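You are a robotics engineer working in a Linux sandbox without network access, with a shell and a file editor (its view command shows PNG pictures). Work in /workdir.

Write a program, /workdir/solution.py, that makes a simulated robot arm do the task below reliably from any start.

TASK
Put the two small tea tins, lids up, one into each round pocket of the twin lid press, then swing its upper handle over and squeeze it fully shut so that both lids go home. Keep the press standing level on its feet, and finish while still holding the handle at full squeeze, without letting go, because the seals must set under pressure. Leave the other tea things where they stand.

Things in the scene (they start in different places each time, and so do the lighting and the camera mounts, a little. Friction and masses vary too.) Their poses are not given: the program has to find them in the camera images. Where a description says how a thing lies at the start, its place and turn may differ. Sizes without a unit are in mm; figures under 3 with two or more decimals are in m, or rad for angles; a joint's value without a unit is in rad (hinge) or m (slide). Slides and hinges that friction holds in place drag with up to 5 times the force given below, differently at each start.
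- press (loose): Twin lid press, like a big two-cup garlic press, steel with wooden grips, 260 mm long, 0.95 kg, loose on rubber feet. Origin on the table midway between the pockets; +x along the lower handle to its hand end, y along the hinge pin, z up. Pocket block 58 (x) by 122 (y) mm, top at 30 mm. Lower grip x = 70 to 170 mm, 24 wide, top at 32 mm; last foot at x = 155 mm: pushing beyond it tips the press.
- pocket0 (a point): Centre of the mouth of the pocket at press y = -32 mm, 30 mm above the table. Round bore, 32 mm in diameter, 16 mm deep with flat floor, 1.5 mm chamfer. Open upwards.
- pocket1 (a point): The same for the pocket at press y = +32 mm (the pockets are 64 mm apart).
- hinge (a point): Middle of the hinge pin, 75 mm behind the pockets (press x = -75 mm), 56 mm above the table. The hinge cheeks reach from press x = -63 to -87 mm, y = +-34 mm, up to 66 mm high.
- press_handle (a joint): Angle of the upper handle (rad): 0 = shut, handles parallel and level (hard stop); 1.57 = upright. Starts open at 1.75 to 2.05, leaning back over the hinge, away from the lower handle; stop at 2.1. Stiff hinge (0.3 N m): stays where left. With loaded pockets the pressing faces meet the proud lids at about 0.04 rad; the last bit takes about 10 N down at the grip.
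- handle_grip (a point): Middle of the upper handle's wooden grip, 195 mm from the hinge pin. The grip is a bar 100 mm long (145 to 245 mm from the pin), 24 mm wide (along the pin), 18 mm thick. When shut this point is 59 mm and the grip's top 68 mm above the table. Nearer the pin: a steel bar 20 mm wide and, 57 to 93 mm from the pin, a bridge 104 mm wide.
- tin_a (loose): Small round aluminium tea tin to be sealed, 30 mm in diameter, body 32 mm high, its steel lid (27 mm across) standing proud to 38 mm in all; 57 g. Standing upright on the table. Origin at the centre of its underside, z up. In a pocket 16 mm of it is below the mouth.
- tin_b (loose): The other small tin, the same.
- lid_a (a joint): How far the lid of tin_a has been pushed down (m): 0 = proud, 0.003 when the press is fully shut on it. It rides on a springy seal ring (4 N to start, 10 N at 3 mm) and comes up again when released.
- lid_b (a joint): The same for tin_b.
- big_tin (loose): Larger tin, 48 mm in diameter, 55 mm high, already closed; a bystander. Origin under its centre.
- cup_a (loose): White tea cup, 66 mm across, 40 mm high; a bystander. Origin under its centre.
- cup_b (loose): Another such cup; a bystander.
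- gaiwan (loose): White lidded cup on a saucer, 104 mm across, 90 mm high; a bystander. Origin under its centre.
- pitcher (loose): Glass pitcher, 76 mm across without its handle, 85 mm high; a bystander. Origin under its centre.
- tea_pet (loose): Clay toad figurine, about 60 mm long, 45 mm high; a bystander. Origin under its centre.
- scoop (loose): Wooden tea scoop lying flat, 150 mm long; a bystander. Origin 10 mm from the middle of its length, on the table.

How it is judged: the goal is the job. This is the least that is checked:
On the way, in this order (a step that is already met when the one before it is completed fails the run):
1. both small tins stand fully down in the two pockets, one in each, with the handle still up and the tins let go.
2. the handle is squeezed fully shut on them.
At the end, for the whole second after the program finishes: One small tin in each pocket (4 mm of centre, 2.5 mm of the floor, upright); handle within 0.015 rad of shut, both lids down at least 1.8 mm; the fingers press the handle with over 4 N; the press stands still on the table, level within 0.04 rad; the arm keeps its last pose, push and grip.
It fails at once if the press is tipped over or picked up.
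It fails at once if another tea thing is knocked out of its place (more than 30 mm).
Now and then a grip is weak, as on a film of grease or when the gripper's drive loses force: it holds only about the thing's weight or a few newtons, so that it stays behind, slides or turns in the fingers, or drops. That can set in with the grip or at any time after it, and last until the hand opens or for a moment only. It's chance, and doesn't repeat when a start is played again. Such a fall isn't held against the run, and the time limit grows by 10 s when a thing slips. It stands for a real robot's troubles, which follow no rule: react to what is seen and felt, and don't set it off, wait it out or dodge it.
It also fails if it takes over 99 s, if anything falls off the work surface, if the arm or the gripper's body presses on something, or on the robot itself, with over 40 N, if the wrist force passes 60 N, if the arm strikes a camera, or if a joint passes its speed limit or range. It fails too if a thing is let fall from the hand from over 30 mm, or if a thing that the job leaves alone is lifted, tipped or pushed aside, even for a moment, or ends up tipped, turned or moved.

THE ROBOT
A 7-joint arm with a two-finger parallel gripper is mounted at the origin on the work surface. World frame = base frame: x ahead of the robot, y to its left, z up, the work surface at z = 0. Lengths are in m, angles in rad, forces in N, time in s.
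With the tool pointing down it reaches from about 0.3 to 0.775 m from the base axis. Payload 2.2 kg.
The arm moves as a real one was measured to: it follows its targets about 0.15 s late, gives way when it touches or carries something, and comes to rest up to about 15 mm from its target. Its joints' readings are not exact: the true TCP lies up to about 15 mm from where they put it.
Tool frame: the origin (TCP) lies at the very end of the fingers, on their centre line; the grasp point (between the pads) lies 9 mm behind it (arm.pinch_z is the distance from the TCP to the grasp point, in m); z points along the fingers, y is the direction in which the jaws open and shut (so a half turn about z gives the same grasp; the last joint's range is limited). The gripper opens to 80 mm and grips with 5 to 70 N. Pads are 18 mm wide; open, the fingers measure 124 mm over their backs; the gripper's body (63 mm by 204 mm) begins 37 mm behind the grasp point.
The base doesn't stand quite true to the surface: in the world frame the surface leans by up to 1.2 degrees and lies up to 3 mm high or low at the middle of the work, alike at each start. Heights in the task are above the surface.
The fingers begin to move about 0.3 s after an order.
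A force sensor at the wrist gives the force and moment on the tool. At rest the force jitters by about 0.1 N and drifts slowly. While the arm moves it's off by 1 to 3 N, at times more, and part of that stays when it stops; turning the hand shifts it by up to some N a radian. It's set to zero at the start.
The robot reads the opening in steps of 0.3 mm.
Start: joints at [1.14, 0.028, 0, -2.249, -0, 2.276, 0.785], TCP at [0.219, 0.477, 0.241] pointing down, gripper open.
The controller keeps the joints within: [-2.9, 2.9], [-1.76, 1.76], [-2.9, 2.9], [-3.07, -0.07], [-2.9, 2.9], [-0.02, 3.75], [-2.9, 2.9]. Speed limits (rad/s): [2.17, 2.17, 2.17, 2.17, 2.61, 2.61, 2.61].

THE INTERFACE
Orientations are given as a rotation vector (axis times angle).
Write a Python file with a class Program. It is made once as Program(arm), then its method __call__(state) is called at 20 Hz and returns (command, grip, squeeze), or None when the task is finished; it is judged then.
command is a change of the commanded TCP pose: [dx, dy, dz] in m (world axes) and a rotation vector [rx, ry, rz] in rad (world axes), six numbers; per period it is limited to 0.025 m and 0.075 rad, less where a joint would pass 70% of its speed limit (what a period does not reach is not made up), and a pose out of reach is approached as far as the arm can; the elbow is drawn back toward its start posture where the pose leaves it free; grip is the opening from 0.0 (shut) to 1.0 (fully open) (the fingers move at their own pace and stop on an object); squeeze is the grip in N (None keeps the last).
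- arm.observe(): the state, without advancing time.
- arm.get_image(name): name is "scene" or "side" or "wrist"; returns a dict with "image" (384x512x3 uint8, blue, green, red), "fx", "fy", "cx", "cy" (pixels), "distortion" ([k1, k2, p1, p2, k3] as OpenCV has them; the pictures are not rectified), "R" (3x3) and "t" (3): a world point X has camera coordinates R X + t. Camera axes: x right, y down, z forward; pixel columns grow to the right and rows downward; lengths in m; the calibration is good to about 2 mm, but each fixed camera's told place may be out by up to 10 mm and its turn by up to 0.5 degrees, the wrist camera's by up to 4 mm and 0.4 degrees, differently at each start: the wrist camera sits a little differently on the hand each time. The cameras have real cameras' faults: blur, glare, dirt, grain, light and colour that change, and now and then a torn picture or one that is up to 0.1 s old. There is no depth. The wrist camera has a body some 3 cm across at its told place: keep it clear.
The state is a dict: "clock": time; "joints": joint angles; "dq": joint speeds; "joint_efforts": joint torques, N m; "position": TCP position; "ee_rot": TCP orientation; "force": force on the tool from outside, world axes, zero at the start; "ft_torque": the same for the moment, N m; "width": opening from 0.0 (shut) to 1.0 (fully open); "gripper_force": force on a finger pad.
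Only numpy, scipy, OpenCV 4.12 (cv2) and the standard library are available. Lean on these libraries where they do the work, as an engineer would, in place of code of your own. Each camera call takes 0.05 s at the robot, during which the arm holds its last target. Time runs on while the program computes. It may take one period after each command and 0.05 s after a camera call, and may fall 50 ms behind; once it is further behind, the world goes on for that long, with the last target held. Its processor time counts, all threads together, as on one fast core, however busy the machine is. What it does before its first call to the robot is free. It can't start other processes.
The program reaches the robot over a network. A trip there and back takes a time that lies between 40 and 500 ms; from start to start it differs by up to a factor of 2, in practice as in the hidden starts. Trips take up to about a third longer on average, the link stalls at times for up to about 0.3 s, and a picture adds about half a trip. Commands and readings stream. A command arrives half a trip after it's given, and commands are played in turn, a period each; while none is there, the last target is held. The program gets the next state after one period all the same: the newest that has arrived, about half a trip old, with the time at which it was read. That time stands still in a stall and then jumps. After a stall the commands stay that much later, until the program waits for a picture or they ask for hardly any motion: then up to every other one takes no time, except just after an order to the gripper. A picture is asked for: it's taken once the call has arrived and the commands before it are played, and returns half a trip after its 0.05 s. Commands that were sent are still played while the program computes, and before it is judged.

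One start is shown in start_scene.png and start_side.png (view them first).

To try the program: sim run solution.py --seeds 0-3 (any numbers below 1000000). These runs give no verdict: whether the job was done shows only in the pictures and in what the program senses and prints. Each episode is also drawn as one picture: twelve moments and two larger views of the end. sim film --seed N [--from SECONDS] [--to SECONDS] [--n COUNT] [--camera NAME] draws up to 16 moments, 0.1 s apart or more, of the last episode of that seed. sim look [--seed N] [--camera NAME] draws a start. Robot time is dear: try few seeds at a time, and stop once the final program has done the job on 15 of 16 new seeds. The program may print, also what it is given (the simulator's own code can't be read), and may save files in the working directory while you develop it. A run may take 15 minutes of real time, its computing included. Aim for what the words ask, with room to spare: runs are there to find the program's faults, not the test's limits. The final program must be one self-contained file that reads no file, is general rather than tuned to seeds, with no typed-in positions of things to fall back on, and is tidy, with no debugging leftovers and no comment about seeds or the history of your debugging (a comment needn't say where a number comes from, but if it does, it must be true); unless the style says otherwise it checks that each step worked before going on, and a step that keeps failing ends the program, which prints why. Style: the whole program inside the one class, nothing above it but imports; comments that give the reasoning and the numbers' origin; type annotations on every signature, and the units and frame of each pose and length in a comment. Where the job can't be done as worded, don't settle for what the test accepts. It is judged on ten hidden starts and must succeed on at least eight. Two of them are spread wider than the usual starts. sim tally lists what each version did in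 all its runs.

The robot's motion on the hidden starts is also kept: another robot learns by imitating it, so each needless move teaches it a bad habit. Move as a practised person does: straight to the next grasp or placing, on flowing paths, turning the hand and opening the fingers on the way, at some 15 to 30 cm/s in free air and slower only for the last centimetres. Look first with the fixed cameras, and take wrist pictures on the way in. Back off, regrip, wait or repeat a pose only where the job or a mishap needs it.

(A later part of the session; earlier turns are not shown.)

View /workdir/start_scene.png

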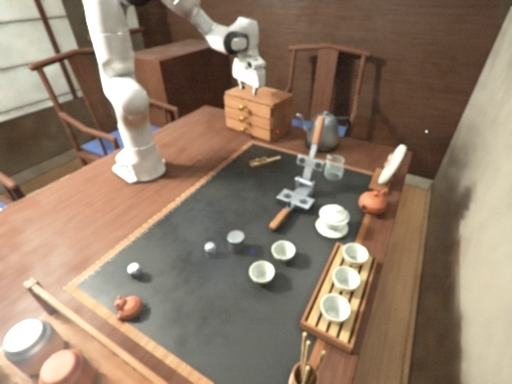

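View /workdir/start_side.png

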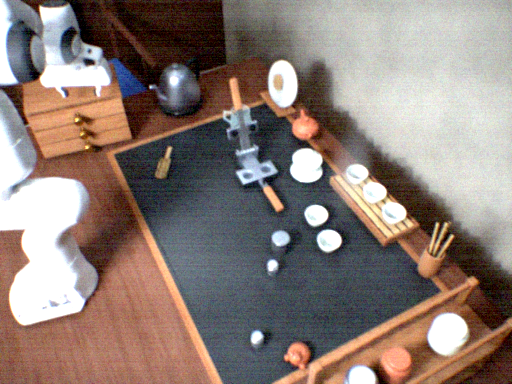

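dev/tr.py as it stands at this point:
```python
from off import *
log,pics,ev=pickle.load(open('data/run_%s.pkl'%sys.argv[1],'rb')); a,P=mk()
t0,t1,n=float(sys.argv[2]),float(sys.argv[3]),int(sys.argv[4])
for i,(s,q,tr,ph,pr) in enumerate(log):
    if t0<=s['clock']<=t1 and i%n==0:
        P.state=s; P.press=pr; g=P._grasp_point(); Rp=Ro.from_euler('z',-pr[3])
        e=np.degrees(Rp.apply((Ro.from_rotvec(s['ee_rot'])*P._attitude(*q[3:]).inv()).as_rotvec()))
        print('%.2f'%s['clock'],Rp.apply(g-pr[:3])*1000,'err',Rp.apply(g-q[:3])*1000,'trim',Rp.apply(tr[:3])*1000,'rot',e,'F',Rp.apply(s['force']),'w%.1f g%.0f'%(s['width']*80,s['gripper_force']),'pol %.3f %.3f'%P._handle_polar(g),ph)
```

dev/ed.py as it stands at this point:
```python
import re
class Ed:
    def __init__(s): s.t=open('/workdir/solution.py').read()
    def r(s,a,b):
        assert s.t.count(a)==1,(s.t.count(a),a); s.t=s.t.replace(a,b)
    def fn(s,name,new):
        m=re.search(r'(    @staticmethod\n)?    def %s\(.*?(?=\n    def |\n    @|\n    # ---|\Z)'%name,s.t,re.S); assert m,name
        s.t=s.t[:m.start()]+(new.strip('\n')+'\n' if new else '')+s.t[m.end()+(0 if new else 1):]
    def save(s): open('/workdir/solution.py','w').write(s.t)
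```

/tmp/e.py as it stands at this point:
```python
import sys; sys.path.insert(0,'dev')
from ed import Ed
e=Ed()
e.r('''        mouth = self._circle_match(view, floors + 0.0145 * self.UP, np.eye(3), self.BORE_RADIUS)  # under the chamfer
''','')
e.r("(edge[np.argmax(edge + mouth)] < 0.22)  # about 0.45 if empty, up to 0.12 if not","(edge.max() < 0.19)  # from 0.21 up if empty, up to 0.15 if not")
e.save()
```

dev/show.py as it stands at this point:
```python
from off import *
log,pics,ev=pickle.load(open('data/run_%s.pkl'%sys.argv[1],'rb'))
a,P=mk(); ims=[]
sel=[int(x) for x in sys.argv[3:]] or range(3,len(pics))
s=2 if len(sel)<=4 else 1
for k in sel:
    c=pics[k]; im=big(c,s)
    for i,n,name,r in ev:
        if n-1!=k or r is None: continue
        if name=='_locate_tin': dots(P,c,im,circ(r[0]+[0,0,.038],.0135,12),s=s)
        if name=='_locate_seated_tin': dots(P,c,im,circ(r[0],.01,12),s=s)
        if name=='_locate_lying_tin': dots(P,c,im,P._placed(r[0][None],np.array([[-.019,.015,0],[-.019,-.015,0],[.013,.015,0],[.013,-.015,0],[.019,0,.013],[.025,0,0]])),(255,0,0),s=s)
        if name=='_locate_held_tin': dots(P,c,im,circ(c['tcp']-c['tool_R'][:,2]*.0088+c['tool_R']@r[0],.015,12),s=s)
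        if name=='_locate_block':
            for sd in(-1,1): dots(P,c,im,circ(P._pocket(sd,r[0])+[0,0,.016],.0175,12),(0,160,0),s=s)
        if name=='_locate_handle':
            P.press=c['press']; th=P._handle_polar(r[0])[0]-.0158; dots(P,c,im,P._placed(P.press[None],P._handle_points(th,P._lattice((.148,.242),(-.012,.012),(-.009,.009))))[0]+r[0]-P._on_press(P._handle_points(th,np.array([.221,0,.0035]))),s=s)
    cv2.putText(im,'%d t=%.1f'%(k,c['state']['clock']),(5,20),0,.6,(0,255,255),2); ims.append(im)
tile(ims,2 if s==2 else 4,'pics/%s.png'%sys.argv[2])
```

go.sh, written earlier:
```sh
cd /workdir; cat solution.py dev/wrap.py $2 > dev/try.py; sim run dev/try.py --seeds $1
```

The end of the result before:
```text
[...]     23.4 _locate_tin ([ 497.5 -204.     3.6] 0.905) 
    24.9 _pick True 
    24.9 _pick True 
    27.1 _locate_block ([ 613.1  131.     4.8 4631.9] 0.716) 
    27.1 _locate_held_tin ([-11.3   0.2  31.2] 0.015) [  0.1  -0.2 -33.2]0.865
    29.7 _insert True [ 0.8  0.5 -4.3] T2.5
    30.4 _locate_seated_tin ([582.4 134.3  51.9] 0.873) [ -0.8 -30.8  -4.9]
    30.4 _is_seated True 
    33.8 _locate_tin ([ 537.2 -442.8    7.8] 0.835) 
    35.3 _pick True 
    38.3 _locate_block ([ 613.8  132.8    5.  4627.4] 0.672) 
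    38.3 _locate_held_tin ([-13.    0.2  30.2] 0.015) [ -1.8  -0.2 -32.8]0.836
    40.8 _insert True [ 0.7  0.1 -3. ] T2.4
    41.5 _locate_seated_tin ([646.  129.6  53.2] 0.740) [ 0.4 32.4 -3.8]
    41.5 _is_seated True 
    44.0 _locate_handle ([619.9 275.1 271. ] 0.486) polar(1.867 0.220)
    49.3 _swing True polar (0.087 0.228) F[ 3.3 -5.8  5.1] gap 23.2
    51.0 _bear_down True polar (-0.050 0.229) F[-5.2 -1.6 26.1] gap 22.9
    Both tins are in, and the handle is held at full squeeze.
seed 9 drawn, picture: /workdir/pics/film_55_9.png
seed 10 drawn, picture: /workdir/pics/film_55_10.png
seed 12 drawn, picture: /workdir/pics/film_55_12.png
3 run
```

```bash
cd /workdir; sim film --seed 10 --from 11 --to 24 --n 16 --camera side; sim film --seed 9 --from 15 --to 26 --n 16 --camera scene;  python3 dev/tr.py 13128 11.5 23.5 8
```

```text
picture: /workdir/pics/part_3_10.png
picture: /workdir/pics/part_4_9.png
12.28 [  58.9 -127.    86.1] err [  1.9   0.3 -36.7] trim [0.9 0.3 2.3] rot [ 0.4  2.7 -9.6] F [ 0.4 -0.6 -1. ] w60.1 g0 pol 0.199 0.137 /_pick//_stand_up/_travel/_glide
12.68 [  55.  -121.6  131.7] err [ 2.6  5.5 -9.9] trim [0.9 0.3 2.3] rot [  1.3   7.  -17.8] F [-0.4 -0.2  0.3] w56.6 g0 pol 0.507 0.150 /_pick//_stand_up/_travel/_glide
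13.08 [  47.5 -124.9  142.6] err [-0.   1.9 -2.9] trim [0.9 0.3 2.3] rot [ -1.9   6.7 -20.4] F [0.2 0.  0.7] w48.0 g0 pol 0.595 0.150 /_pick//_stand_up/_travel/_glide
13.48 [  43.5 -125.4  143.3] err [0.8 1.2 1.8] trim [0.9 0.3 2.3] rot [ -5.7   4.6 -20.7] F [ 0.3 -0.2 -0.2] w48.0 g0 pol 0.614 0.147 /_pick//_stand_up/_travel/_glide
13.88 [  41.7 -124.7  136. ] err [ 3.6  1.6 15.1] trim [0.9 0.3 2.3] rot [ -7.2   1.3 -20.1] F [0.2 0.5 1.3] w48.0 g0 pol 0.580 0.141 /_pick//_stand_up/_travel/_glide
14.28 [  43.5 -130.9  116. ] err [ 7.3 -4.6 36.3] trim [0.8 0.3 2.3] rot [-2.5 -1.3 -6.8] F [0.8 0.  1. ] w48.0 g0 pol 0.446 0.133 /_pick//_stand_up/_travel/_glide
14.68 [  39.6 -130.6   79.1] err [ 3.4 -4.4  3.6] trim [-1.1  3.   2. ] rot [-0.5 -1.6 -1. ] F [-0.8 -0.5 -1. ] w48.0 g0 pol 0.173 0.117 /_pick//_stand_up/_settle
15.08 [  36.5 -128.4   73.9] err [ 0.3 -2.1 37.9] trim [-2.1  2.6  1.4] rot [ 0.3 -1.6  0.1] F [ 0.3 -0.1  0.7] w48.0 g0 pol 0.133 0.113 /_pick//_stand_up/_grasp/_glide
15.48 [  36.7 -130.1   28.6] err [ 0.5 -3.9 13.1] trim [-1.9  4.4  1.4] rot [-0.8 -0.5  0.4] F [-0.6 -0.2 -0.6] w48.0 g0 pol -0.267 0.115 /_pick//_stand_up/_grasp
15.88 [  32.7 -123.6   17.5] err [-3.5  2.7  2. ] trim [-0.7  4.5  0.8] rot [-0.6  1.1 -0.5] F [ 0.2 -0.4 -0.3] w41.0 g0 pol -0.369 0.114 /_pick//_stand_up/_grasp
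16.28 [  34.4 -123.2   18.2] err [ -2.8   2.9 -17.1] trim [ 2.   1.4 -1.2] rot [ 0.3  1.3 -0.5] F [-0.2  0.4  1.4] w27.7 g45 pol -0.358 0.116 /_pick//_stand_up/_travel/_glide
16.68 [  36.2 -116.    40.5] err [-17.7   8.  -48.7] trim [ 2.2  0.8 -1.2] rot [3.7 0.8 4.2] F [-0.3  1.3 -1.1] w27.7 g45 pol -0.165 0.112 /_pick//_stand_up/_travel/_glide
17.08 [  55.6 -114.4   92.2] err [-16.9   7.2 -19.5] trim [ 2.2  0.3 -1.2] rot [5.  0.3 5.2] F [ 0.5 -0.2 -0.3] w27.7 g45 pol 0.249 0.136 /_pick//_stand_up/_travel/_glide
17.48 [  77.3 -112.6  110.4] err [-22.2   5.6 -18.9] trim [ 2.2  0.1 -1.1] rot [ 6.6 -0.8  7.3] F [-0.  -0.6 -1. ] w27.7 g45 pol 0.324 0.162 /_pick//_stand_up/_travel/_glide
17.88 [ 112.5 -114.4  127.6] err [-32.5  -2.  -14.9] trim [ 2.2 -0.  -1. ] rot [ 9.5 -4.7 12.3] F [ 0.  -0.6 -0.3] w27.7 g45 pol 0.350 0.201 /_pick//_stand_up/_travel/_glide
18.28 [ 166.3 -111.9  143.7] err [-32.4  -6.3  -1.6] trim [ 2.2 -0.  -1. ] rot [ 8.9 -9.  14.1] F [-0.1  0.7 -0.4] w27.7 g45 pol 0.337 0.257 /_pick//_stand_up/_travel/_glide
18.68 [ 220.6 -107.9  143.3] err [-31.7  -9.1   3.6] trim [ 2.2 -0.  -1. ] rot [  6.1 -11.5  14.1] F [ 0.4  0.  -0.4] w27.7 g45 pol 0.278 0.308 /_pick//_stand_up/_travel/_glide
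19.08 [ 274.  -102.5  133. ] err [-30.9 -10.4  14.3] trim [ 2.2  0.  -1. ] rot [  2.4 -12.6  13.7] F [ 0.  -0.6 -0.3] w27.7 g45 pol 0.209 0.357 /_pick//_stand_up/_travel/_glide
19.48 [323.9 -98.3 103.2] err [-13.  -10.3  35.1] trim [ 2.2  0.1 -1. ] rot [-0.3 -8.1  7.3] F [ 0.1 -0.3 -0.3] w27.7 g45 pol 0.110 0.402 /_pick//_stand_up/_travel/_glide
19.88 [340.6 -95.9  52. ] err [ 2.2 -8.1  2. ] trim [ 1.6  1.6 -1.1] rot [-0.6 -1.4  0.8] F [ 0.2 -0.5 -1.6] w27.7 g45 pol -0.017 0.416 /_pick//_stand_up/_settle
20.28 [338.5 -86.2  48.9] err [0.1 1.6 3.9] trim [1.2 4.9 1.6] rot [ 0.3 -0.4  0.7] F [-0.1  0.3 -0.2] w27.7 g45 pol -0.024 0.414 /_pick//_stand_up
20.68 [337.9 -87.1  45.4] err [-0.5  0.7 10.4] trim [1.2 4.9 1.6] rot [0.3 0.5 0.2] F [ 0.1 -0.3 -0.5] w27.7 g45 pol -0.033 0.413 /_pick//_stand_up
21.08 [335.8 -85.6  38.8] err [-2.6  2.2 -0.7] trim [1.2 4.9 1.6] rot [ 0.4  1.  -0.2] F [-1.4 -0.2  3.5] w27.7 g45 pol -0.049 0.411 /_pick//_stand_up/_open
21.48 [338.5 -84.1  40.3] err [0.1 3.8 0.8] trim [1.2 4.9 1.6] rot [ 0.9  0.9 -0.1] F [ 0.  -0.1  0.2] w30.5 g0 pol -0.045 0.414 /_pick//_stand_up/_open
21.88 [338.3 -83.7  42. ] err [ -0.2   4.1 -17.5] trim [1.3 3.2 1.1] rot [1.2 1.2 0.3] F [-0.2 -0.1  0. ] w59.8 g0 pol -0.041 0.413 /_pick//_pick/_travel/_glide
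22.28 [344.2 -74.   72.7] err [ -1.1  16.3 -70.4] trim [1.2 2.3 1.1] rot [ 4.6 11.1  3.4] F [-0.3 -0.7 -2.3] w60.1 g0 pol 0.033 0.419 /_pick//_pick/_travel/_glide
22.68 [350.1 -81.8 150.1] err [-6.3 12.6 36.9] trim [1.2 2.2 1.1] rot [ 5.5 15.   5.5] F [-0.8 -0.3  1.6] w60.1 g0 pol 0.211 0.435 /_pick//_pick/_travel/_glide
23.08 [352.4 -94.8 101.9] err [-4.8 -0.1 20.9] trim [1.6 2.1 1.1] rot [1.  2.1 1.2] F [-0.2 -0.6  0.4] w60.1 g0 pol 0.100 0.430 /_pick//_pick/_settle
```

View /workdir/pics/part_3_10.png

View /workdir/pics/part_4_9.png

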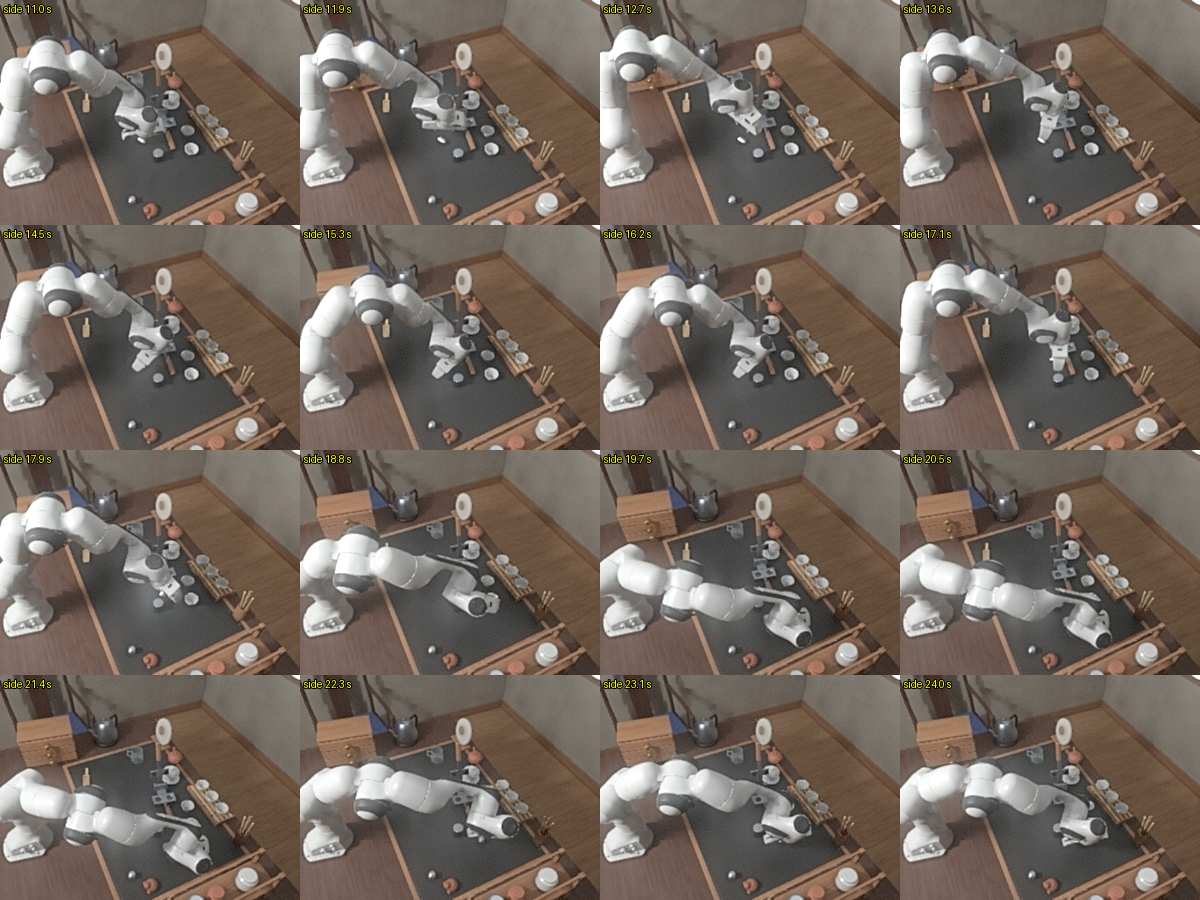

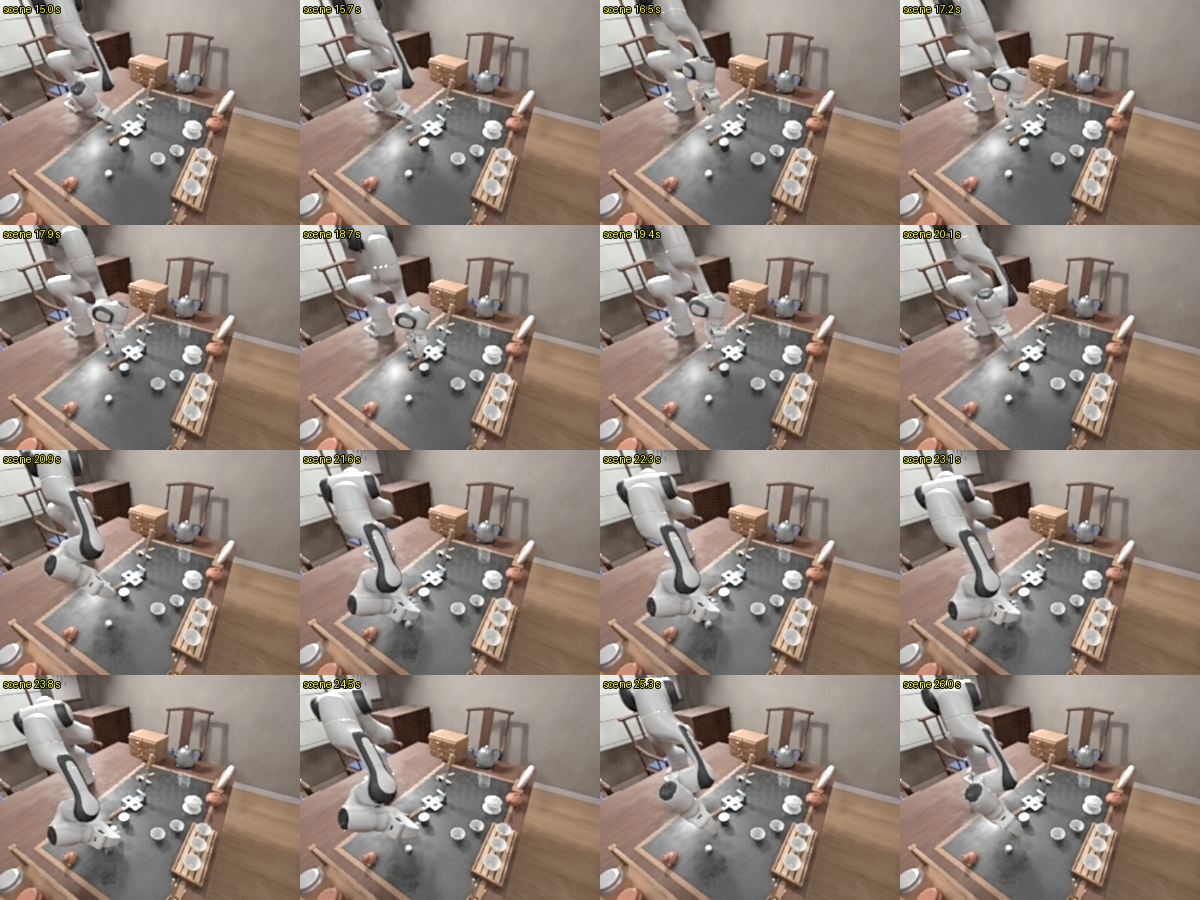

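```bash
cd /workdir; cat > /tmp/e.py <<'E'
import sys; sys.path.insert(0,'dev')
from ed import Ed
e=Ed()
e.r('''        places = [np.r_[place, 0.0] for place in found[values > 0.03]]
''','''        values[np.linalg.norm(found - home[:2], axis=1) < 0.045] *= 0.3  # the mat is brighter where its shadow was
        places = [np.r_[found[i], 0.0] for i in np.argsort(-values) if values[i] > 0.03]
''')
e.save()
E
python3 /tmp/e.py
cat > dev/stay.py <<'E'

_W=Program
class Program(_W):
    n=0; m=0
    def fault(self,r):
        ph=self.log[-1][3]
        if '_place' in ph or self.n:
            self.n+=1
            if self.n<14 and r[1]==0: return r[0],.42,r[2]
        if self.press_known and sum(e[2]=='_is_seated' for e in self.ev)==1 and '_insert' in ph or self.m:
            self.m+=1
            k=int(abs(self.press_seen[0])*1e3)%3*8+4
            if self.m==1: print('slip at',k)
            if k<self.m<k+4 and r[1]==0: return r[0],.42,r[2]
        return r
E
bash dev/go.sh 23 dev/weakh.py;  bash dev/go.sh 26,27,28 dev/stay.py
```

```text
seed 23: ran (41.24 s, 0.42 s of it while the program computed)
  peaks (forces smoothed over 0.04 s; joint_speed as a share of its limit): {'wrist_N': 35.49, 'joint_speed': 0.57}
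  printed:
    0.6 _survey (([ 392.5 -380.     0. ] [ 545. -375.    0.]) 1.990) 
    log 18683
    5.7 _locate_tin ([ 407.3 -381.9    5.7] 0.868) 
    7.4 _pick True 
    10.9 _locate_block ([ 473.9  129.5    1.5 4345.6] 0.705) 
    10.9 _locate_held_tin ([-12.    1.   30.2] 0.015) [ -0.9  -1.  -32.4]0.554
    13.4 _insert True [ 1.1  1.3 -4.1] T2.5
    14.2 _locate_seated_tin ([444.3 143.9  52.9] 0.470) [ -2.8 -32.8  -0.6]
    14.2 _is_seated True 
    17.2 _locate_tin ([ 561.1 -377.2    6. ] 0.804) 
    18.7 _pick True 
    21.5 _locate_block ([ 474.   129.7    0.9 4342.6] 0.816) 
    21.5 _locate_held_tin ([-12.2   0.6  29.7] 0.025) [ -1.3  -0.6 -32.1]0.643
    24.0 _insert True [ 0.5  0.7 -1.8] T2.5
    24.7 _locate_seated_tin ([504.6 118.5  51.3] 0.685) [-0.6 32.5 -1.6]
    24.7 _is_seated True 
    27.4 _locate_handle ([525.9 273.7 258. ] 0.458) polar(1.927 0.216)
    weak at 45
    33.0 _swing True polar (0.073 0.214) F[ 2.2 -4.   2.3] gap 23.9
    34.1 _bear_down False polar (-0.088 0.214) F[ 3.1 -7.6 19.9] gap 20.0
    The grip on the handle did not hold; taking it again.
    35.3 _let_go_handle 0.020 
    36.5 _locate_handle ([418.7  -7.5  63.4] 0.451) polar(0.016 0.223)
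    38.3 _swing True polar (0.020 0.223) F[-2.5  0.5  3.2] gap 23.5
    39.5 _bear_down True polar (-0.022 0.223) F[-6.   0.6 27.9] gap 23.2
    Both tins are in, and the handle is held at full squeeze.
seed 23 drawn, picture: /workdir/pics/film_56_23.png
1 run
seed 26: ran (59.74 s, 1.0 s of it while the program computed)
  peaks (forces smoothed over 0.04 s; joint_speed as a share of its limit): {'wrist_N': 27.14, 'joint_speed': 0.36}
  printed:
    0.5 _survey (([ 600. -320.    0.] [ 480.  -302.5    0. ]) 2.040) 
    log 19836
    5.3 _locate_tin ([ 600.6 -331.3    5.7] 0.925) 
    6.8 _pick True 
    The tin slipped or is not seated; looking for it.
    9.6 _search ([ 600. -320.    0.] [ 622.5 -325.     0. ] [817.5 -72.5   0. ]) 
    11.5 _locate_tin ([ 612.7 -338.1    6.3] 0.818) 
    11.5 _locate_lying_tin ([ 614.4 -335.9   18.  5425.8] 0.153) 
    13.3 _pick True 
    15.9 _locate_block ([  637.9    80.6     3.1 -1007.1] 0.430) 
    16.1 _locate_block ([  638.     80.7     2.9 -1007.1] 0.456) 
    16.3 _locate_block ([  638.     80.6     2.9 -1008.6] 0.471) 
    16.3 _locate_held_tin ([-11.4   0.3  30.4] 0.020) [ -0.3  -0.3 -32.4]0.625
    20.0 _insert True [ 0.9  2.1 -2. ] T3.8
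    20.8 _locate_seated_tin ([611.9  66.3  52.5] 0.652) [ -1.7 -29.7  -2.4]
    20.8 _is_seated True 
    23.3 _locate_tin ([ 480.2 -312.7    3.6] 0.970) 
    24.8 _pick True 
    27.4 _locate_block ([  638.4    82.6     4.1 -1011.6] 0.572) 
    27.4 _locate_held_tin ([-10.8   1.1  28.3] 0.000) [ -0.5  -1.1 -30.3]0.451
    slip at 20
    31.9 _insert False [2.6 3.5 6.1] T4.4
    32.7 _locate_block ([  638.5    82.8     4.9 -1008.6] 0.618) 
    32.7 _locate_held_tin ([-23.4   2.5  32.2] 0.265) [-10.9  -2.5 -38.3]0.602
    36.7 _insert False [1.6 0.5 7.6] T4.0
    37.9 _locate_block ([  637.9    82.5     4.1 -1013.1] 0.605) 
    37.9 _locate_held_tin ([-22.5   2.5  32.9] 0.235) [ -9.8  -2.5 -38.6]0.558
    41.9 _insert False [5.6 0.4 7.4] T4.0
    42.8 _locate_block ([  637.8    82.4     4.3 -1014.6] 0.614) 
    42.8 _locate_held_tin ([-22.5   2.5  32.9] 0.235) [ -9.8  -2.5 -38.6]0.552
    46.9 _insert True [ 8.6  0.3 -3.7] T4.1
    47.7 _locate_seated_tin ([666.  101.9  52.3] 0.756) [-1.7 34.3 -4. ]
    47.7 _is_seated True 
    50.5 _locate_handle ([546.5 223.5 260.4] 0.104) polar(1.992 0.221)
    50.7 _locate_handle ([546.7 224.3 260.6] 0.106) polar(1.994 0.221)
    50.9 _locate_handle ([547.  223.5 260.3] 0.105) polar(1.991 0.220)
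    56.5 _swing True polar (0.077 0.225) F[ 3.7 -5.7  3.9] gap 22.9
    58.1 _bear_down True polar (-0.044 0.226) F[-6.1 -2.  25.9] gap 22.6
    Both tins are in, and the handle is held at full squeeze.
seed 27: ran (41.88 s, 0.75 s of it while the program computed)
  peaks (forces smoothed over 0.04 s; joint_speed as a share of its limit): {'wrist_N': 30.19, 'joint_speed': 0.37}
  printed:
    0.4 _survey (([ 360. -360.    0.] [ 507.5 -417.5    0. ]) 2.070) 
    log 19837
    5.5 _locate_tin ([ 368.4 -365.1    4.5] 0.901) 
    6.9 _pick True 
    The tin slipped or is not seated; looking for it.
    9.6 _search ([ 360. -360.    0.] [ 382.5 -367.5    0. ]) 
    11.5 _locate_tin ([ 379.2 -375.7    4.8] 0.737) 
    11.5 _locate_lying_tin ([ 383.4 -377.1   18.   256.3] 0.172) 
    13.3 _pick True 
    16.1 _locate_block ([  546.    166.      1.9 -1324.5] 0.730) 
    16.1 _locate_held_tin ([-13.1   1.2  32.5] 0.015) [ -1.2  -1.2 -35. ]0.483
    19.0 _insert True [ 1.   0.2 -4.3] T2.9
    19.9 _locate_seated_tin ([515.1 160.4  53. ] 0.491) [ -2.1 -31.3  -0.9]
    19.9 _is_seated True 
    23.1 _locate_tin ([ 517.  -424.2    6.9] 0.854) 
    24.6 _pick True 
    27.8 _locate_block ([  546.2   165.8     1.3 -1326. ] 0.698) 
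    27.8 _locate_held_tin ([-13.4   0.9  30. ] 0.025) [ -2.3  -0.9 -32.8]0.496
    slip at 20
    29.6 _insert False [-0.5  0.4 17.2] T1.8
    30.5 _locate_seated_tin ([578.2 171.9  48. ] 0.452) [ 1.8 32.5 -5.3]
    30.5 _is_seated True 
    33.2 _locate_handle ([503.9 332.9 250.2] 0.244) polar(2.024 0.216)
    38.8 _swing True polar (0.079 0.219) F[ 3.1 -4.7  6.5] gap 22.9
    40.3 _bear_down True polar (-0.053 0.220) F[-6.8 -2.5 28.1] gap 22.6
    Both tins are in, and the handle is held at full squeeze.
seed 28: ran (44.11 s, 0.94 s of it while the program computed)
  peaks (forces smoothed over 0.04 s; joint_speed as a share of its limit): {'wrist_N': 30.06, 'joint_speed': 0.44}
  printed:
    0.6 _survey (([ 457.5 -277.5    0. ] [ 562.5 -382.5    0. ]) 1.770) 
    log 19840
    5.3 _locate_tin ([ 464.8 -281.9    2.1] 0.720) 
    6.9 _pick True 
    The tin slipped or is not seated; looking for it.
    9.7 _search ([ 457.5 -277.5    0. ] [ 480. -280.    0.] [467.5 195.    0. ]) 
    11.8 _locate_tin ([ 473.7 -288.8    1.8] 0.663) 
    11.8 _locate_lying_tin ([ 469.4 -288.9   18.  5814.1] 0.150) 
    13.6 _pick True 
    16.5 _locate_block ([ 572.   242.     2.5 4639.2] 0.477) 
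    16.7 _locate_block ([ 572.   241.9    2.3 4637.7] 0.446) 
    16.9 _locate_block ([ 572.   242.     2.3 4637.7] 0.454) 
    16.9 _locate_held_tin ([-11.6   0.8  29.9] 0.025) [ -0.7  -0.8 -32.1]0.354
    19.6 _insert True [ 1.  -0.7 -7.2] T2.8
    20.4 _locate_seated_tin ([540.4 245.   50.3] 0.322) [ -0.8 -31.7  -4.2]
    20.6 _locate_seated_tin ([540.4 245.2  50.7] 0.326) [ -0.9 -31.8  -3.8]
    20.8 _locate_seated_tin ([540.4 245.2  50.7] 0.329) [ -0.9 -31.8  -3.8]
    21.9 _locate_block ([ 572.   242.4    2.9 4634.7] 0.430) 
    22.1 _locate_block ([ 572.   242.4    2.7 4636.2] 0.397) 
    22.3 _locate_block ([ 572.   242.5    2.7 4637.7] 0.528) 
    22.3 _locate_seated_tin ([539.6 243.6  49.6] 0.435) [  1.3 -32.3  -5.1]
    22.3 _is_seated True 
    25.5 _locate_tin ([ 567.4 -392.5    5.4] 0.687) 
    27.0 _pick True 
    30.3 _locate_block ([ 572.3  242.6    1.7 4634.7] 0.607) 
    30.3 _locate_held_tin ([-12.5   0.5  30. ] 0.030) [ -1.4  -0.5 -32.5]0.493
    slip at 12
    31.8 _insert False [ 0.3  0.4 20.1] T1.5
    32.9 _locate_seated_tin ([602.5 238.8  52.1] 0.494) [ 1.5 30.4 -1.6]
    32.9 _is_seated True 
    35.2 _locate_handle ([576.9 360.7 273.1] 0.108) polar(1.755 0.220)
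    35.5 _locate_handle ([577.5 360.3 273.8] 0.130) polar(1.752 0.220)
    35.7 _locate_handle ([577.1 360.  273.3] 0.128) polar(1.751 0.220)
    40.7 _swing True polar (0.078 0.227) F[ 2.7 -4.6  4.6] gap 22.9
    42.4 _bear_down True polar (-0.055 0.228) F[-5.1 -2.2 26.1] gap 22.9
    Both tins are in, and the handle is held at full squeeze.
seed 26 drawn, picture: /workdir/pics/film_59_26.png
seed 27 drawn, picture: /workdir/pics/film_59_27.png
seed 28 drawn, picture: /workdir/pics/film_59_28.png
3 run
```

```bash
cd /workdir; python3 dev/show.py 19836 a 7 10 12 13 14 16 17 19; python3 dev/show.py 19840 b 7 10 15 17 18 19 21 22; python3 dev/show.py 19837 c 7 8 10 11 12 13 14 3; python3 -c "
import cv2,numpy as np
cv2.imwrite('pics/a.png',np.vstack([cv2.imread('pics/a.png'),cv2.imread('pics/b.png'),cv2.imread('pics/c.png')[:384]]))"
```

View /workdir/pics/a.png

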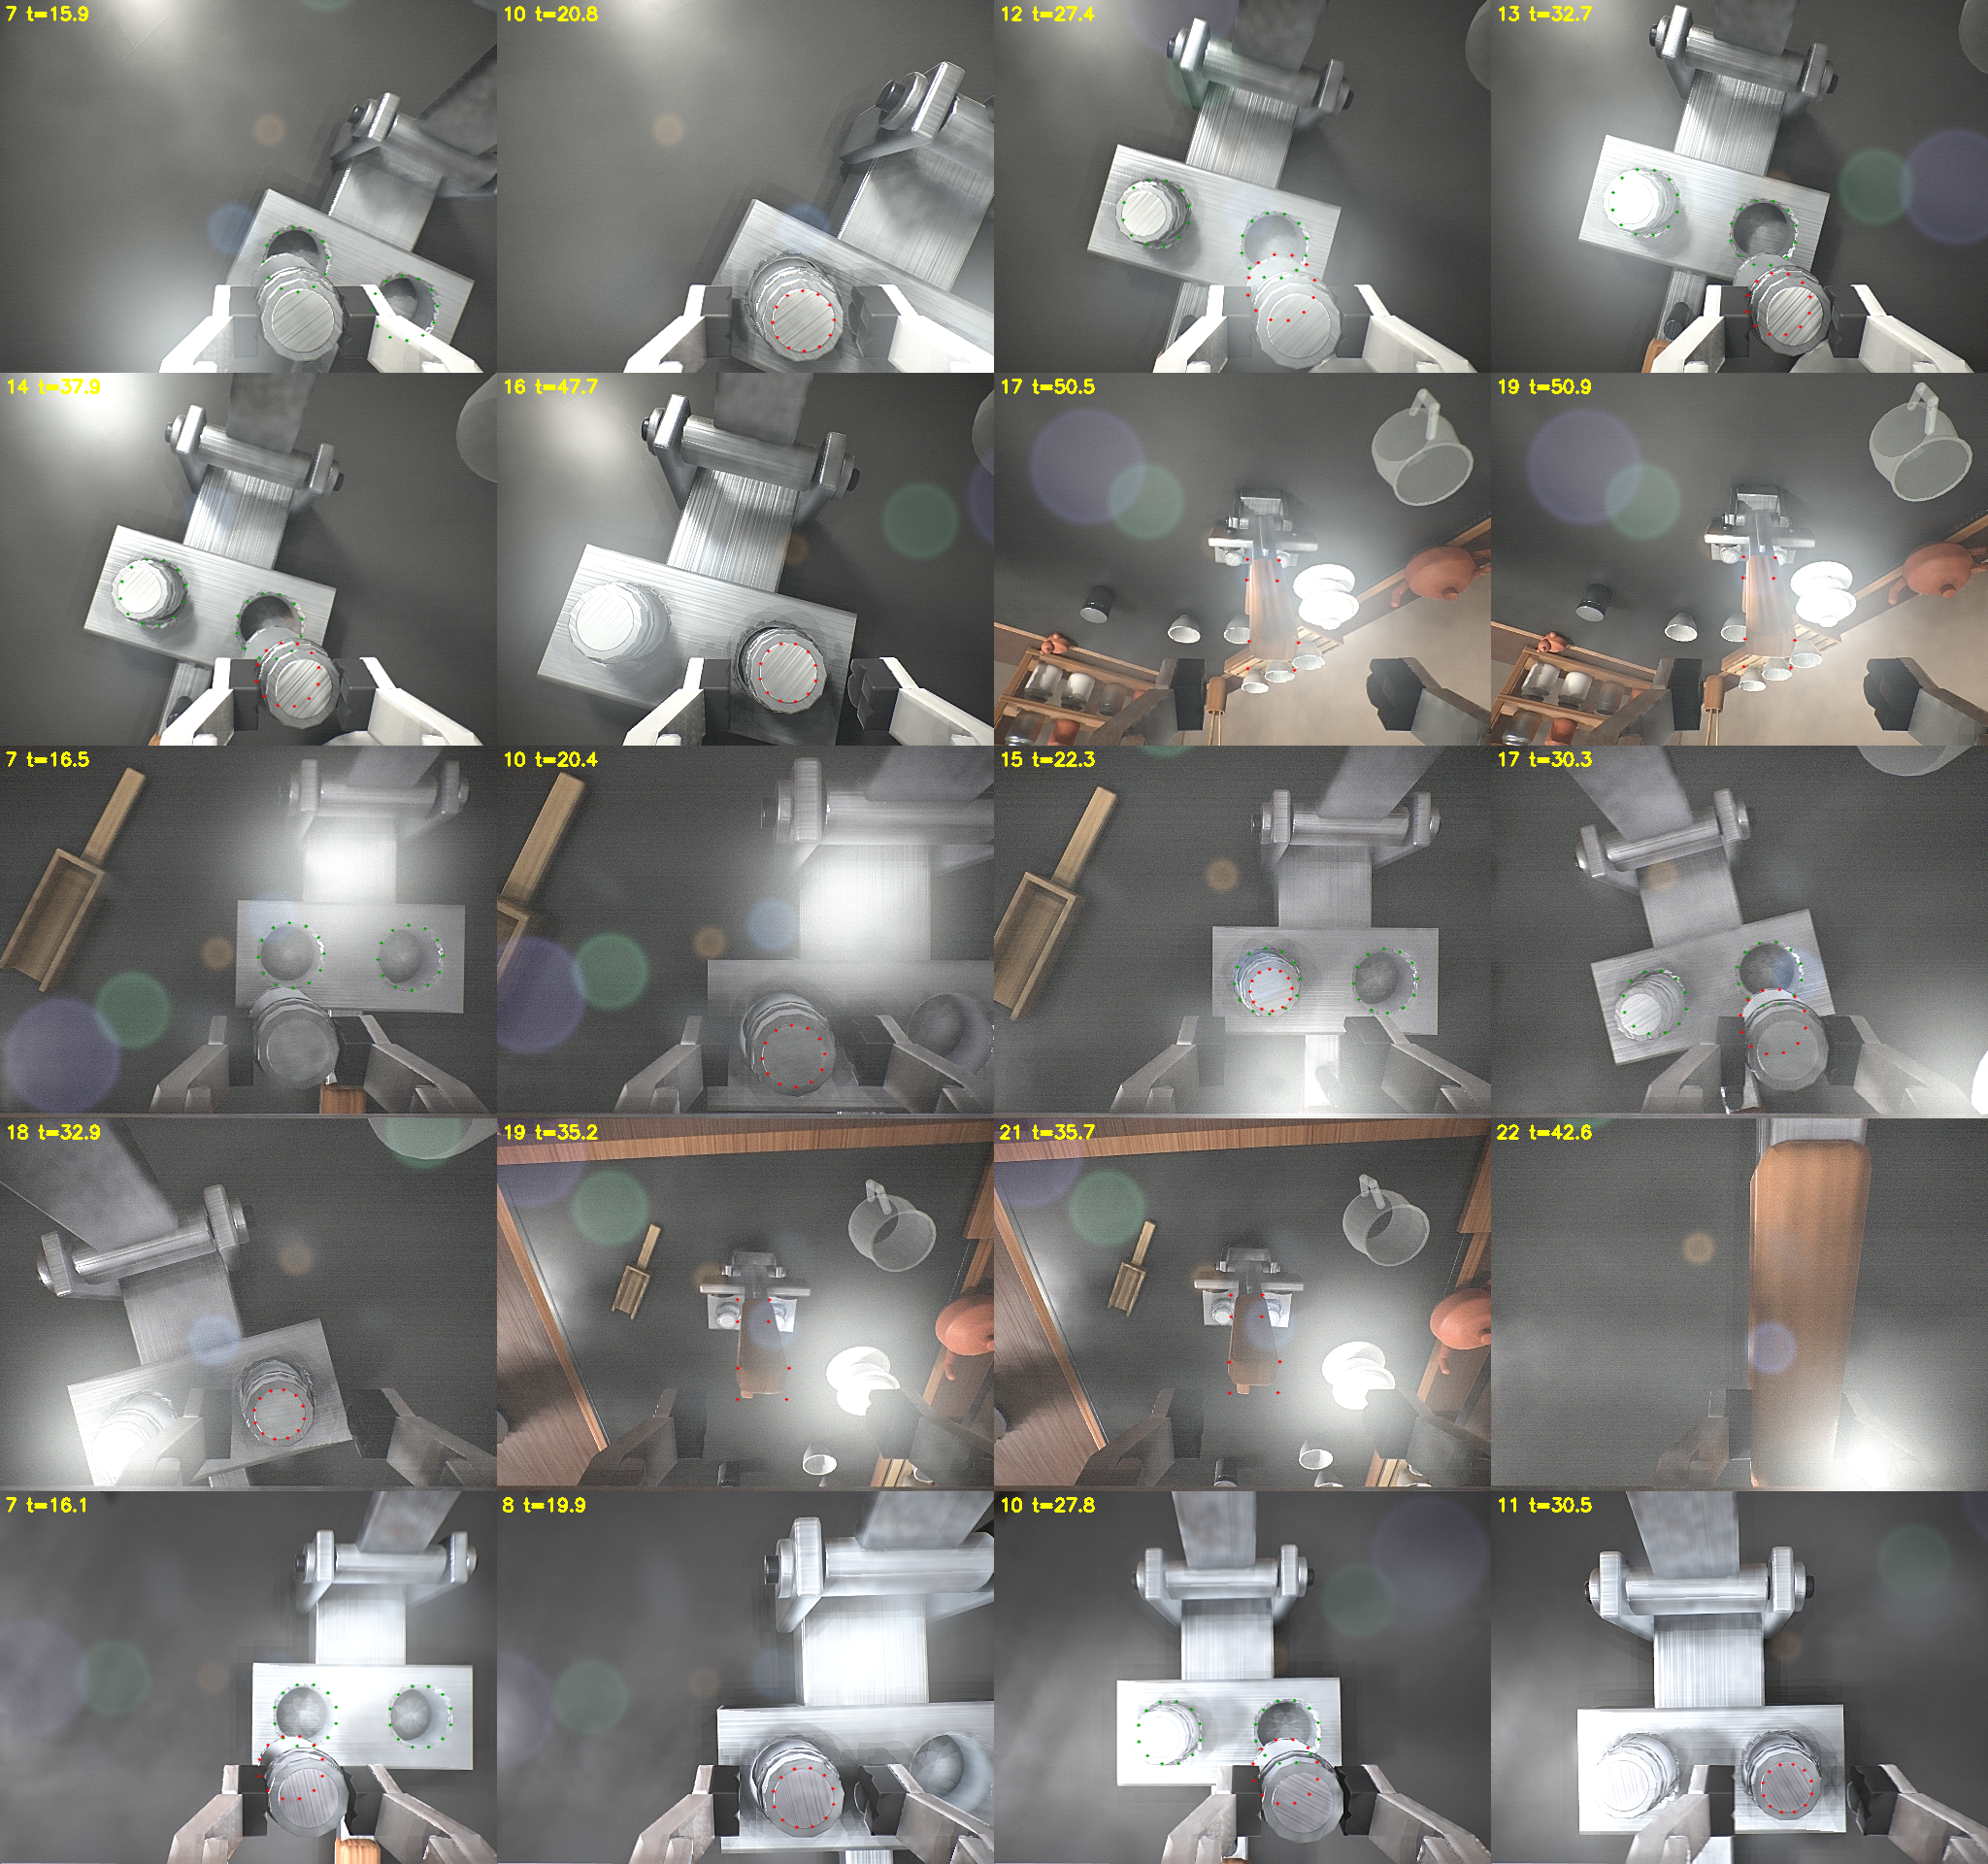

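```bash
cd /workdir; cat > /tmp/e.py <<'E'
import sys; sys.path.insert(0,'dev')
from ed import Ed
e=Ed()
e.r("tilts = np.arange(-0.3, 0.301, 0.005)","tilts = np.arange(-0.12, 0.121, 0.005)  # a loose tin hangs upright; further out, the bead passes for the foot")
e.r("lean = self.LEAN + np.clip(tilt - np.clip(tilt, -0.05, 0.05), -0.06, 0.35)","lean = self.LEAN + tilt - np.clip(tilt, -0.05, 0.05)")
e.r('''self._locate_handle(view, angle), 0.22, calibrate=True)
        if match < 0.1:''','''self._locate_handle(view, angle), 0.15, calibrate=True)
        if match < 0.04:  # 0.3 to 0.5 is usual, 0.1 in strong glare''')
e.r('''self._locate_block, 0.55)
        if match < 0.25:''','''self._locate_block, 0.45)
        if match < 0.2:  # 0.6 to 0.8 is usual, 0.4 in strong glare''')
e.r("self._locate_seated_tin(view, side), 0.35)[1] > 0.35","self._locate_seated_tin(view, side), 0.3)[1] > 0.3")
e.r("a clear match is 0.5 to 0.9.","a real one matches by 0.3 to 0.9.")
e.save()
E
python3 /tmp/e.py; python3 dev/tr.py 19837 33 41 4; python3 dev/tr.py 13125 49.5 52 3
```

```text
33.37 [-218.     5.   295.6] err [-9.9  5.2  2.9] trim [1.  1.7 0.5] rot [0.6 0.8 0.5] F [-0.4 -0.2  0.1] w60.1 g0 pol 2.098 0.279 _take_handle/_grasp/_glide
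33.57 [-214.9    5.3  295. ] err [-23.2   5.7  19.8] trim [1.8 0.3 1.4] rot [0.6 0.4 0.2] F [-1.8  0.   0.9] w60.1 g0 pol 2.090 0.277 _take_handle/_grasp/_glide
33.76 [-196.2    3.7  281.2] err [-18.7   4.3  24.6] trim [ 1.8 -0.4  1.5] rot [-0.5 -1.2 -1. ] F [-0.3  0.1  0.2] w60.1 g0 pol 2.053 0.256 _take_handle/_grasp/_glide
33.97 [-180.1    3.8  259.2] err [-7.7  4.4 10.3] trim [ 1.8 -0.9  1.5] rot [-0.9 -1.5 -1.1] F [-0.5 -0.4  0.2] w60.1 g0 pol 2.035 0.229 _take_handle/_grasp
34.17 [-171.2    3.1  246.1] err [ 1.1  3.7 -2.9] trim [ 2.  -2.1  1.7] rot [-0.9 -1.5 -1. ] F [ 0.2 -0.2 -0.4] w60.1 g0 pol 2.025 0.213 _take_handle/_grasp
34.36 [-171.5    1.5  248.4] err [ 0.8  2.1 -0.5] trim [ 1.6 -3.2  2.3] rot [-0.4 -1.6 -0.6] F [-0.1  0.1 -0.2] w58.8 g0 pol 2.022 0.215 _take_handle/_grasp
34.57 [-172.5   -0.7  251. ] err [-0.2 -0.1  2. ] trim [ 1.6 -3.4  1.7] rot [ 0.  -1.4 -0.5] F [-0.4 -0.1  0.3] w40.4 g0 pol 2.021 0.218 _take_handle/_grasp
34.77 [-172.2   -0.9  249.4] err [ 0.2 -0.3  0.5] trim [ 1.7 -3.3  0.9] rot [ 0.2 -1.1 -0.6] F [-0.3 -0.6  1.2] w23.5 g60 pol 2.022 0.216 _take_handle/_grasp
34.97 [-172.    -1.2  249.5] err [-4.6 -0.3  4.9] trim [ 1.7 -3.3  0.9] rot [ 0.3 -1.8 -0.7] F [-0.4 -1.2  1.2] w23.5 g60 pol 2.022 0.216 /_swing
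35.17 [-171.6   -1.5  249.4] err [-12.6  -0.1   3.2] trim [ 1.7 -3.3  0.9] rot [ 0.5 -4.1 -0.8] F [-3.8 -2.5  6. ] w23.5 g60 pol 2.020 0.216 /_swing
35.36 [-169.7   -2.1  249.9] err [-25.5   0.1  -2.1] trim [ 1.7 -3.3  0.9] rot [ 0.8 -7.2 -1. ] F [-7.5 -3.2  5.9] w23.5 g60 pol 2.011 0.216 /_swing
35.57 [-156.9   -1.6  255.3] err [-32.6   1.4  -2.4] trim [ 1.7 -3.3  0.9] rot [  0.5 -10.   -1. ] F [-7.  -2.9  5.2] w23.5 g60 pol 1.947 0.216 /_swing
35.77 [-134.7   -0.8  262.6] err [-30.7   3.2   1.1] trim [ 1.7 -3.3  0.9] rot [  0.2 -10.3  -1.2] F [-5.8 -3.1  5.8] w23.5 g60 pol 1.838 0.215 /_swing
35.97 [-111.6   -1.9  267.2] err [-28.4   2.8   4.1] trim [ 1.7 -3.3  0.9] rot [  0.  -10.1  -1. ] F [-4.7 -2.1  7.3] w23.5 g60 pol 1.729 0.214 /_swing
36.17 [-89.2  -2.7 269.3] err [-26.6   2.5   6.9] trim [ 1.7 -3.3  0.9] rot [-0.1 -9.8 -0.9] F [-3.6 -0.5  6.1] w23.5 g60 pol 1.623 0.214 /_swing
36.37 [-66.2  -3.2 269. ] err [-24.    1.8   9.6] trim [ 1.7 -3.3  0.9] rot [-0.1 -3.5 -0.7] F [-2.9  0.7  5.3] w23.5 g60 pol 1.516 0.213 /_swing
36.57 [-47.9  -3.6 267.2] err [-29.7   1.3  14. ] trim [ 1.7 -3.3  0.9] rot [-0.  -0.7 -0.5] F [-4.8  0.9  7. ] w23.5 g59 pol 1.429 0.213 /_swing
36.77 [-33.4  -3.4 264.7] err [-42.    1.5  21.6] trim [ 1.7 -3.3  0.9] rot [ 0.2  0.1 -0.7] F [-6.9 -0.7  9.7] w23.5 g60 pol 1.360 0.213 /_swing
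36.97 [ -3.4  -4.  256.8] err [-37.1   0.6  27.6] trim [ 1.7 -3.3  0.9] rot [ 0.5  0.3 -1. ] F [-6.   2.8  6.9] w23.2 g60 pol 1.214 0.213 /_swing
37.17 [ 24.   -4.4 245.4] err [-32.1  -0.8  33.9] trim [ 1.7 -3.3  0.9] rot [ 0.9  0.3 -1.1] F [-4.3  3.7  8.1] w23.2 g60 pol 1.075 0.214 /_swing
37.36 [ 48.3  -3.7 231.3] err [-27.9  -1.2  39.8] trim [ 1.7 -3.3  0.9] rot [ 0.9  0.1 -1.1] F [-1.9  2.7  9.9] w23.2 g60 pol 0.944 0.214 /_swing
37.56 [ 72.6  -3.3 212.5] err [-21.3  -1.6  43.4] trim [ 1.7 -3.3  0.9] rot [ 0.9 -0.1 -1.1] F [ 0.9  2.6 11.4] w22.9 g60 pol 0.801 0.215 /_swing
37.77 [ 94.4  -2.9 189.8] err [-14.1  -1.9  45. ] trim [ 1.7 -3.3  0.9] rot [ 0.8 -0.3 -1.1] F [ 2.8  2.3 10.1] w22.9 g60 pol 0.654 0.216 /_swing
37.97 [112.   -2.4 165.3] err [-8.  -2.5 46.7] trim [ 1.7 -3.3  0.9] rot [ 0.8 -0.4 -1.1] F [3.6 3.4 9.5] w22.9 g60 pol 0.515 0.217 /_swing
38.17 [125.9  -2.2 138.7] err [-1.7 -3.8 45.5] trim [ 1.7 -3.3  0.9] rot [ 0.9 -0.7 -1.1] F [5.3 5.2 8.9] w22.9 g60 pol 0.377 0.217 /_swing
38.36 [135.   -2.5 112.7] err [ 3.4 -5.3 37. ] trim [ 1.7 -3.3  0.9] rot [ 1.  -0.9 -1.1] F [5.3 3.9 8.2] w22.9 g60 pol 0.250 0.217 /_swing
38.56 [140.4  -1.9  90.6] err [ 6.4 -5.9 26.7] trim [ 1.7 -3.3  0.9] rot [ 0.7 -0.9 -1. ] F [5.6 3.1 7. ] w22.9 g60 pol 0.146 0.218 /_swing
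38.77 [142.7  -1.6  76.2] err [ 7.1 -6.3 20.2] trim [ 1.7 -3.3  0.9] rot [ 0.5 -0.8 -1. ] F [5.3 1.9 6.5] w22.9 g60 pol 0.079 0.219 /_bear_down
38.96 [143.6  -1.4  67.9] err [ 6.8 -6.4 18.9] trim [ 1.7 -3.3  0.9] rot [ 0.4 -0.6 -1. ] F [5.3 1.2 6.7] w22.6 g70 pol 0.041 0.219 /_bear_down
39.17 [144.1  -1.3  61.1] err [ 6.3 -6.5 19.1] trim [ 1.7 -3.3  0.9] rot [ 0.3 -0.5 -1.1] F [5.  1.  6.8] w22.6 g70 pol 0.010 0.219 /_bear_down
39.37 [144.4  -1.2  55.1] err [ 5.6 -6.5 20.1] trim [ 1.7 -3.3  0.9] rot [ 0.3 -0.4 -1.1] F [ 4.3 -0.2  9.5] w22.6 g70 pol -0.018 0.219 /_bear_down
39.57 [144.6  -1.2  50.9] err [ 4.9 -6.4 22.9] trim [ 1.7 -3.3  0.9] rot [ 0.3 -0.2 -1.1] F [ 4.2 -0.5 10.9] w22.6 g70 pol -0.037 0.220 /_bear_down
39.77 [144.7  -1.   47.5] err [ 4.3 -5.5 24.1] trim [ 1.7 -3.3  0.9] rot [ 0.3 -0.1 -1.1] F [ 1.8 -6.9 21.2] w22.6 g70 pol -0.052 0.220 /_bear_down
39.97 [144.7  -1.   47.4] err [ 3.9 -4.1 25.6] trim [ 1.7 -3.3  0.9] rot [ 0.4  0.1 -1.2] F [ 1.4 -7.3 24.7] w22.6 g70 pol -0.053 0.220 /_bear_down
40.17 [144.7  -1.1  47.3] err [ 3.6 -2.8 26.1] trim [ 1.7 -3.3  0.9] rot [ 0.4  0.2 -1.2] F [ 0.9 -7.3 26.9] w22.6 g70 pol -0.053 0.220 /_bear_down
49.59 [135.6  -4.5 136.1] err [-1.8 -0.1 52.5] trim [ 2.4 -0.9  1.9] rot [ 1.8 -0.5 -1.2] F [5.1 4.5 9.1] w23.2 g60 pol 0.350 0.225 /_swing
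49.74 [143.   -4.2 115.1] err [ 3.1 -0.9 43. ] trim [ 2.4 -0.9  1.9] rot [ 2.  -0.8 -1.2] F [6.2 4.7 8.2] w23.2 g60 pol 0.251 0.226 /_swing
49.89 [147.6  -3.6  97.7] err [ 5.8 -1.4 34. ] trim [ 2.4 -0.9  1.9] rot [ 2.  -0.9 -1.1] F [6.4 3.8 7.2] w23.2 g60 pol 0.172 0.226 /_swing
50.04 [150.2  -3.3  84.7] err [ 6.8 -1.8 27.3] trim [ 2.4 -0.9  1.9] rot [ 1.8 -0.9 -1.2] F [6.5 3.1 6.6] w23.2 g60 pol 0.114 0.227 /_swing
50.19 [151.5  -3.   75.5] err [ 7.1 -2.  23.4] trim [ 2.4 -0.9  1.9] rot [ 1.6 -0.9 -1.1] F [6.7 2.4 6.8] w23.2 g60 pol 0.073 0.227 /_bear_down
50.34 [152.3  -2.8  69. ] err [ 7.1 -2.1 22.1] trim [ 2.4 -0.9  1.9] rot [ 1.4 -0.8 -1.1] F [5.1 2.  6.3] w22.9 g70 pol 0.044 0.228 /_bear_down
50.49 [152.8  -2.7  64. ] err [ 6.8 -2.2 22.4] trim [ 2.4 -0.9  1.9] rot [ 1.4 -0.8 -1.2] F [5.1 1.5 7.2] w22.9 g70 pol 0.022 0.228 /_bear_down
50.64 [153.2  -2.6  59.1] err [ 6.4 -2.3 22.7] trim [ 2.4 -0.9  1.9] rot [ 1.3 -0.8 -1.2] F [5.7 0.8 8.8] w22.9 g70 pol 0.001 0.228 /_bear_down
50.79 [153.4  -2.5  55.4] err [ 5.9 -2.3 24.3] trim [ 2.4 -0.9  1.9] rot [ 1.3 -0.7 -1.2] F [ 4.9  0.1 10.2] w22.9 g70 pol -0.016 0.228 /_bear_down
50.94 [153.6  -2.4  51.7] err [ 5.4 -2.2 25.8] trim [ 2.4 -0.9  1.9] rot [ 1.4 -0.6 -1.2] F [ 4.9 -0.  11.5] w22.9 g70 pol -0.032 0.229 /_bear_down
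51.09 [153.7  -2.2  49.2] err [ 5.1 -1.4 24.9] trim [ 2.4 -0.9  1.9] rot [ 1.4 -0.6 -1.2] F [ 2.5 -7.6 24.8] w22.9 g70 pol -0.043 0.229 /_bear_down
51.24 [153.7  -2.3  49.1] err [ 4.8 -0.3 24.7] trim [ 2.4 -0.9  1.9] rot [ 1.4 -0.4 -1.2] F [ 1.8 -8.  28.8] w22.9 g70 pol -0.043 0.229 /_bear_down
51.39 [153.7  -2.3  49. ] err [ 4.6  0.5 23.9] trim [ 2.4 -0.9  1.9] rot [ 1.5 -0.3 -1.2] F [ 1.5 -8.1 30.5] w22.9 g70 pol -0.044 0.229
```

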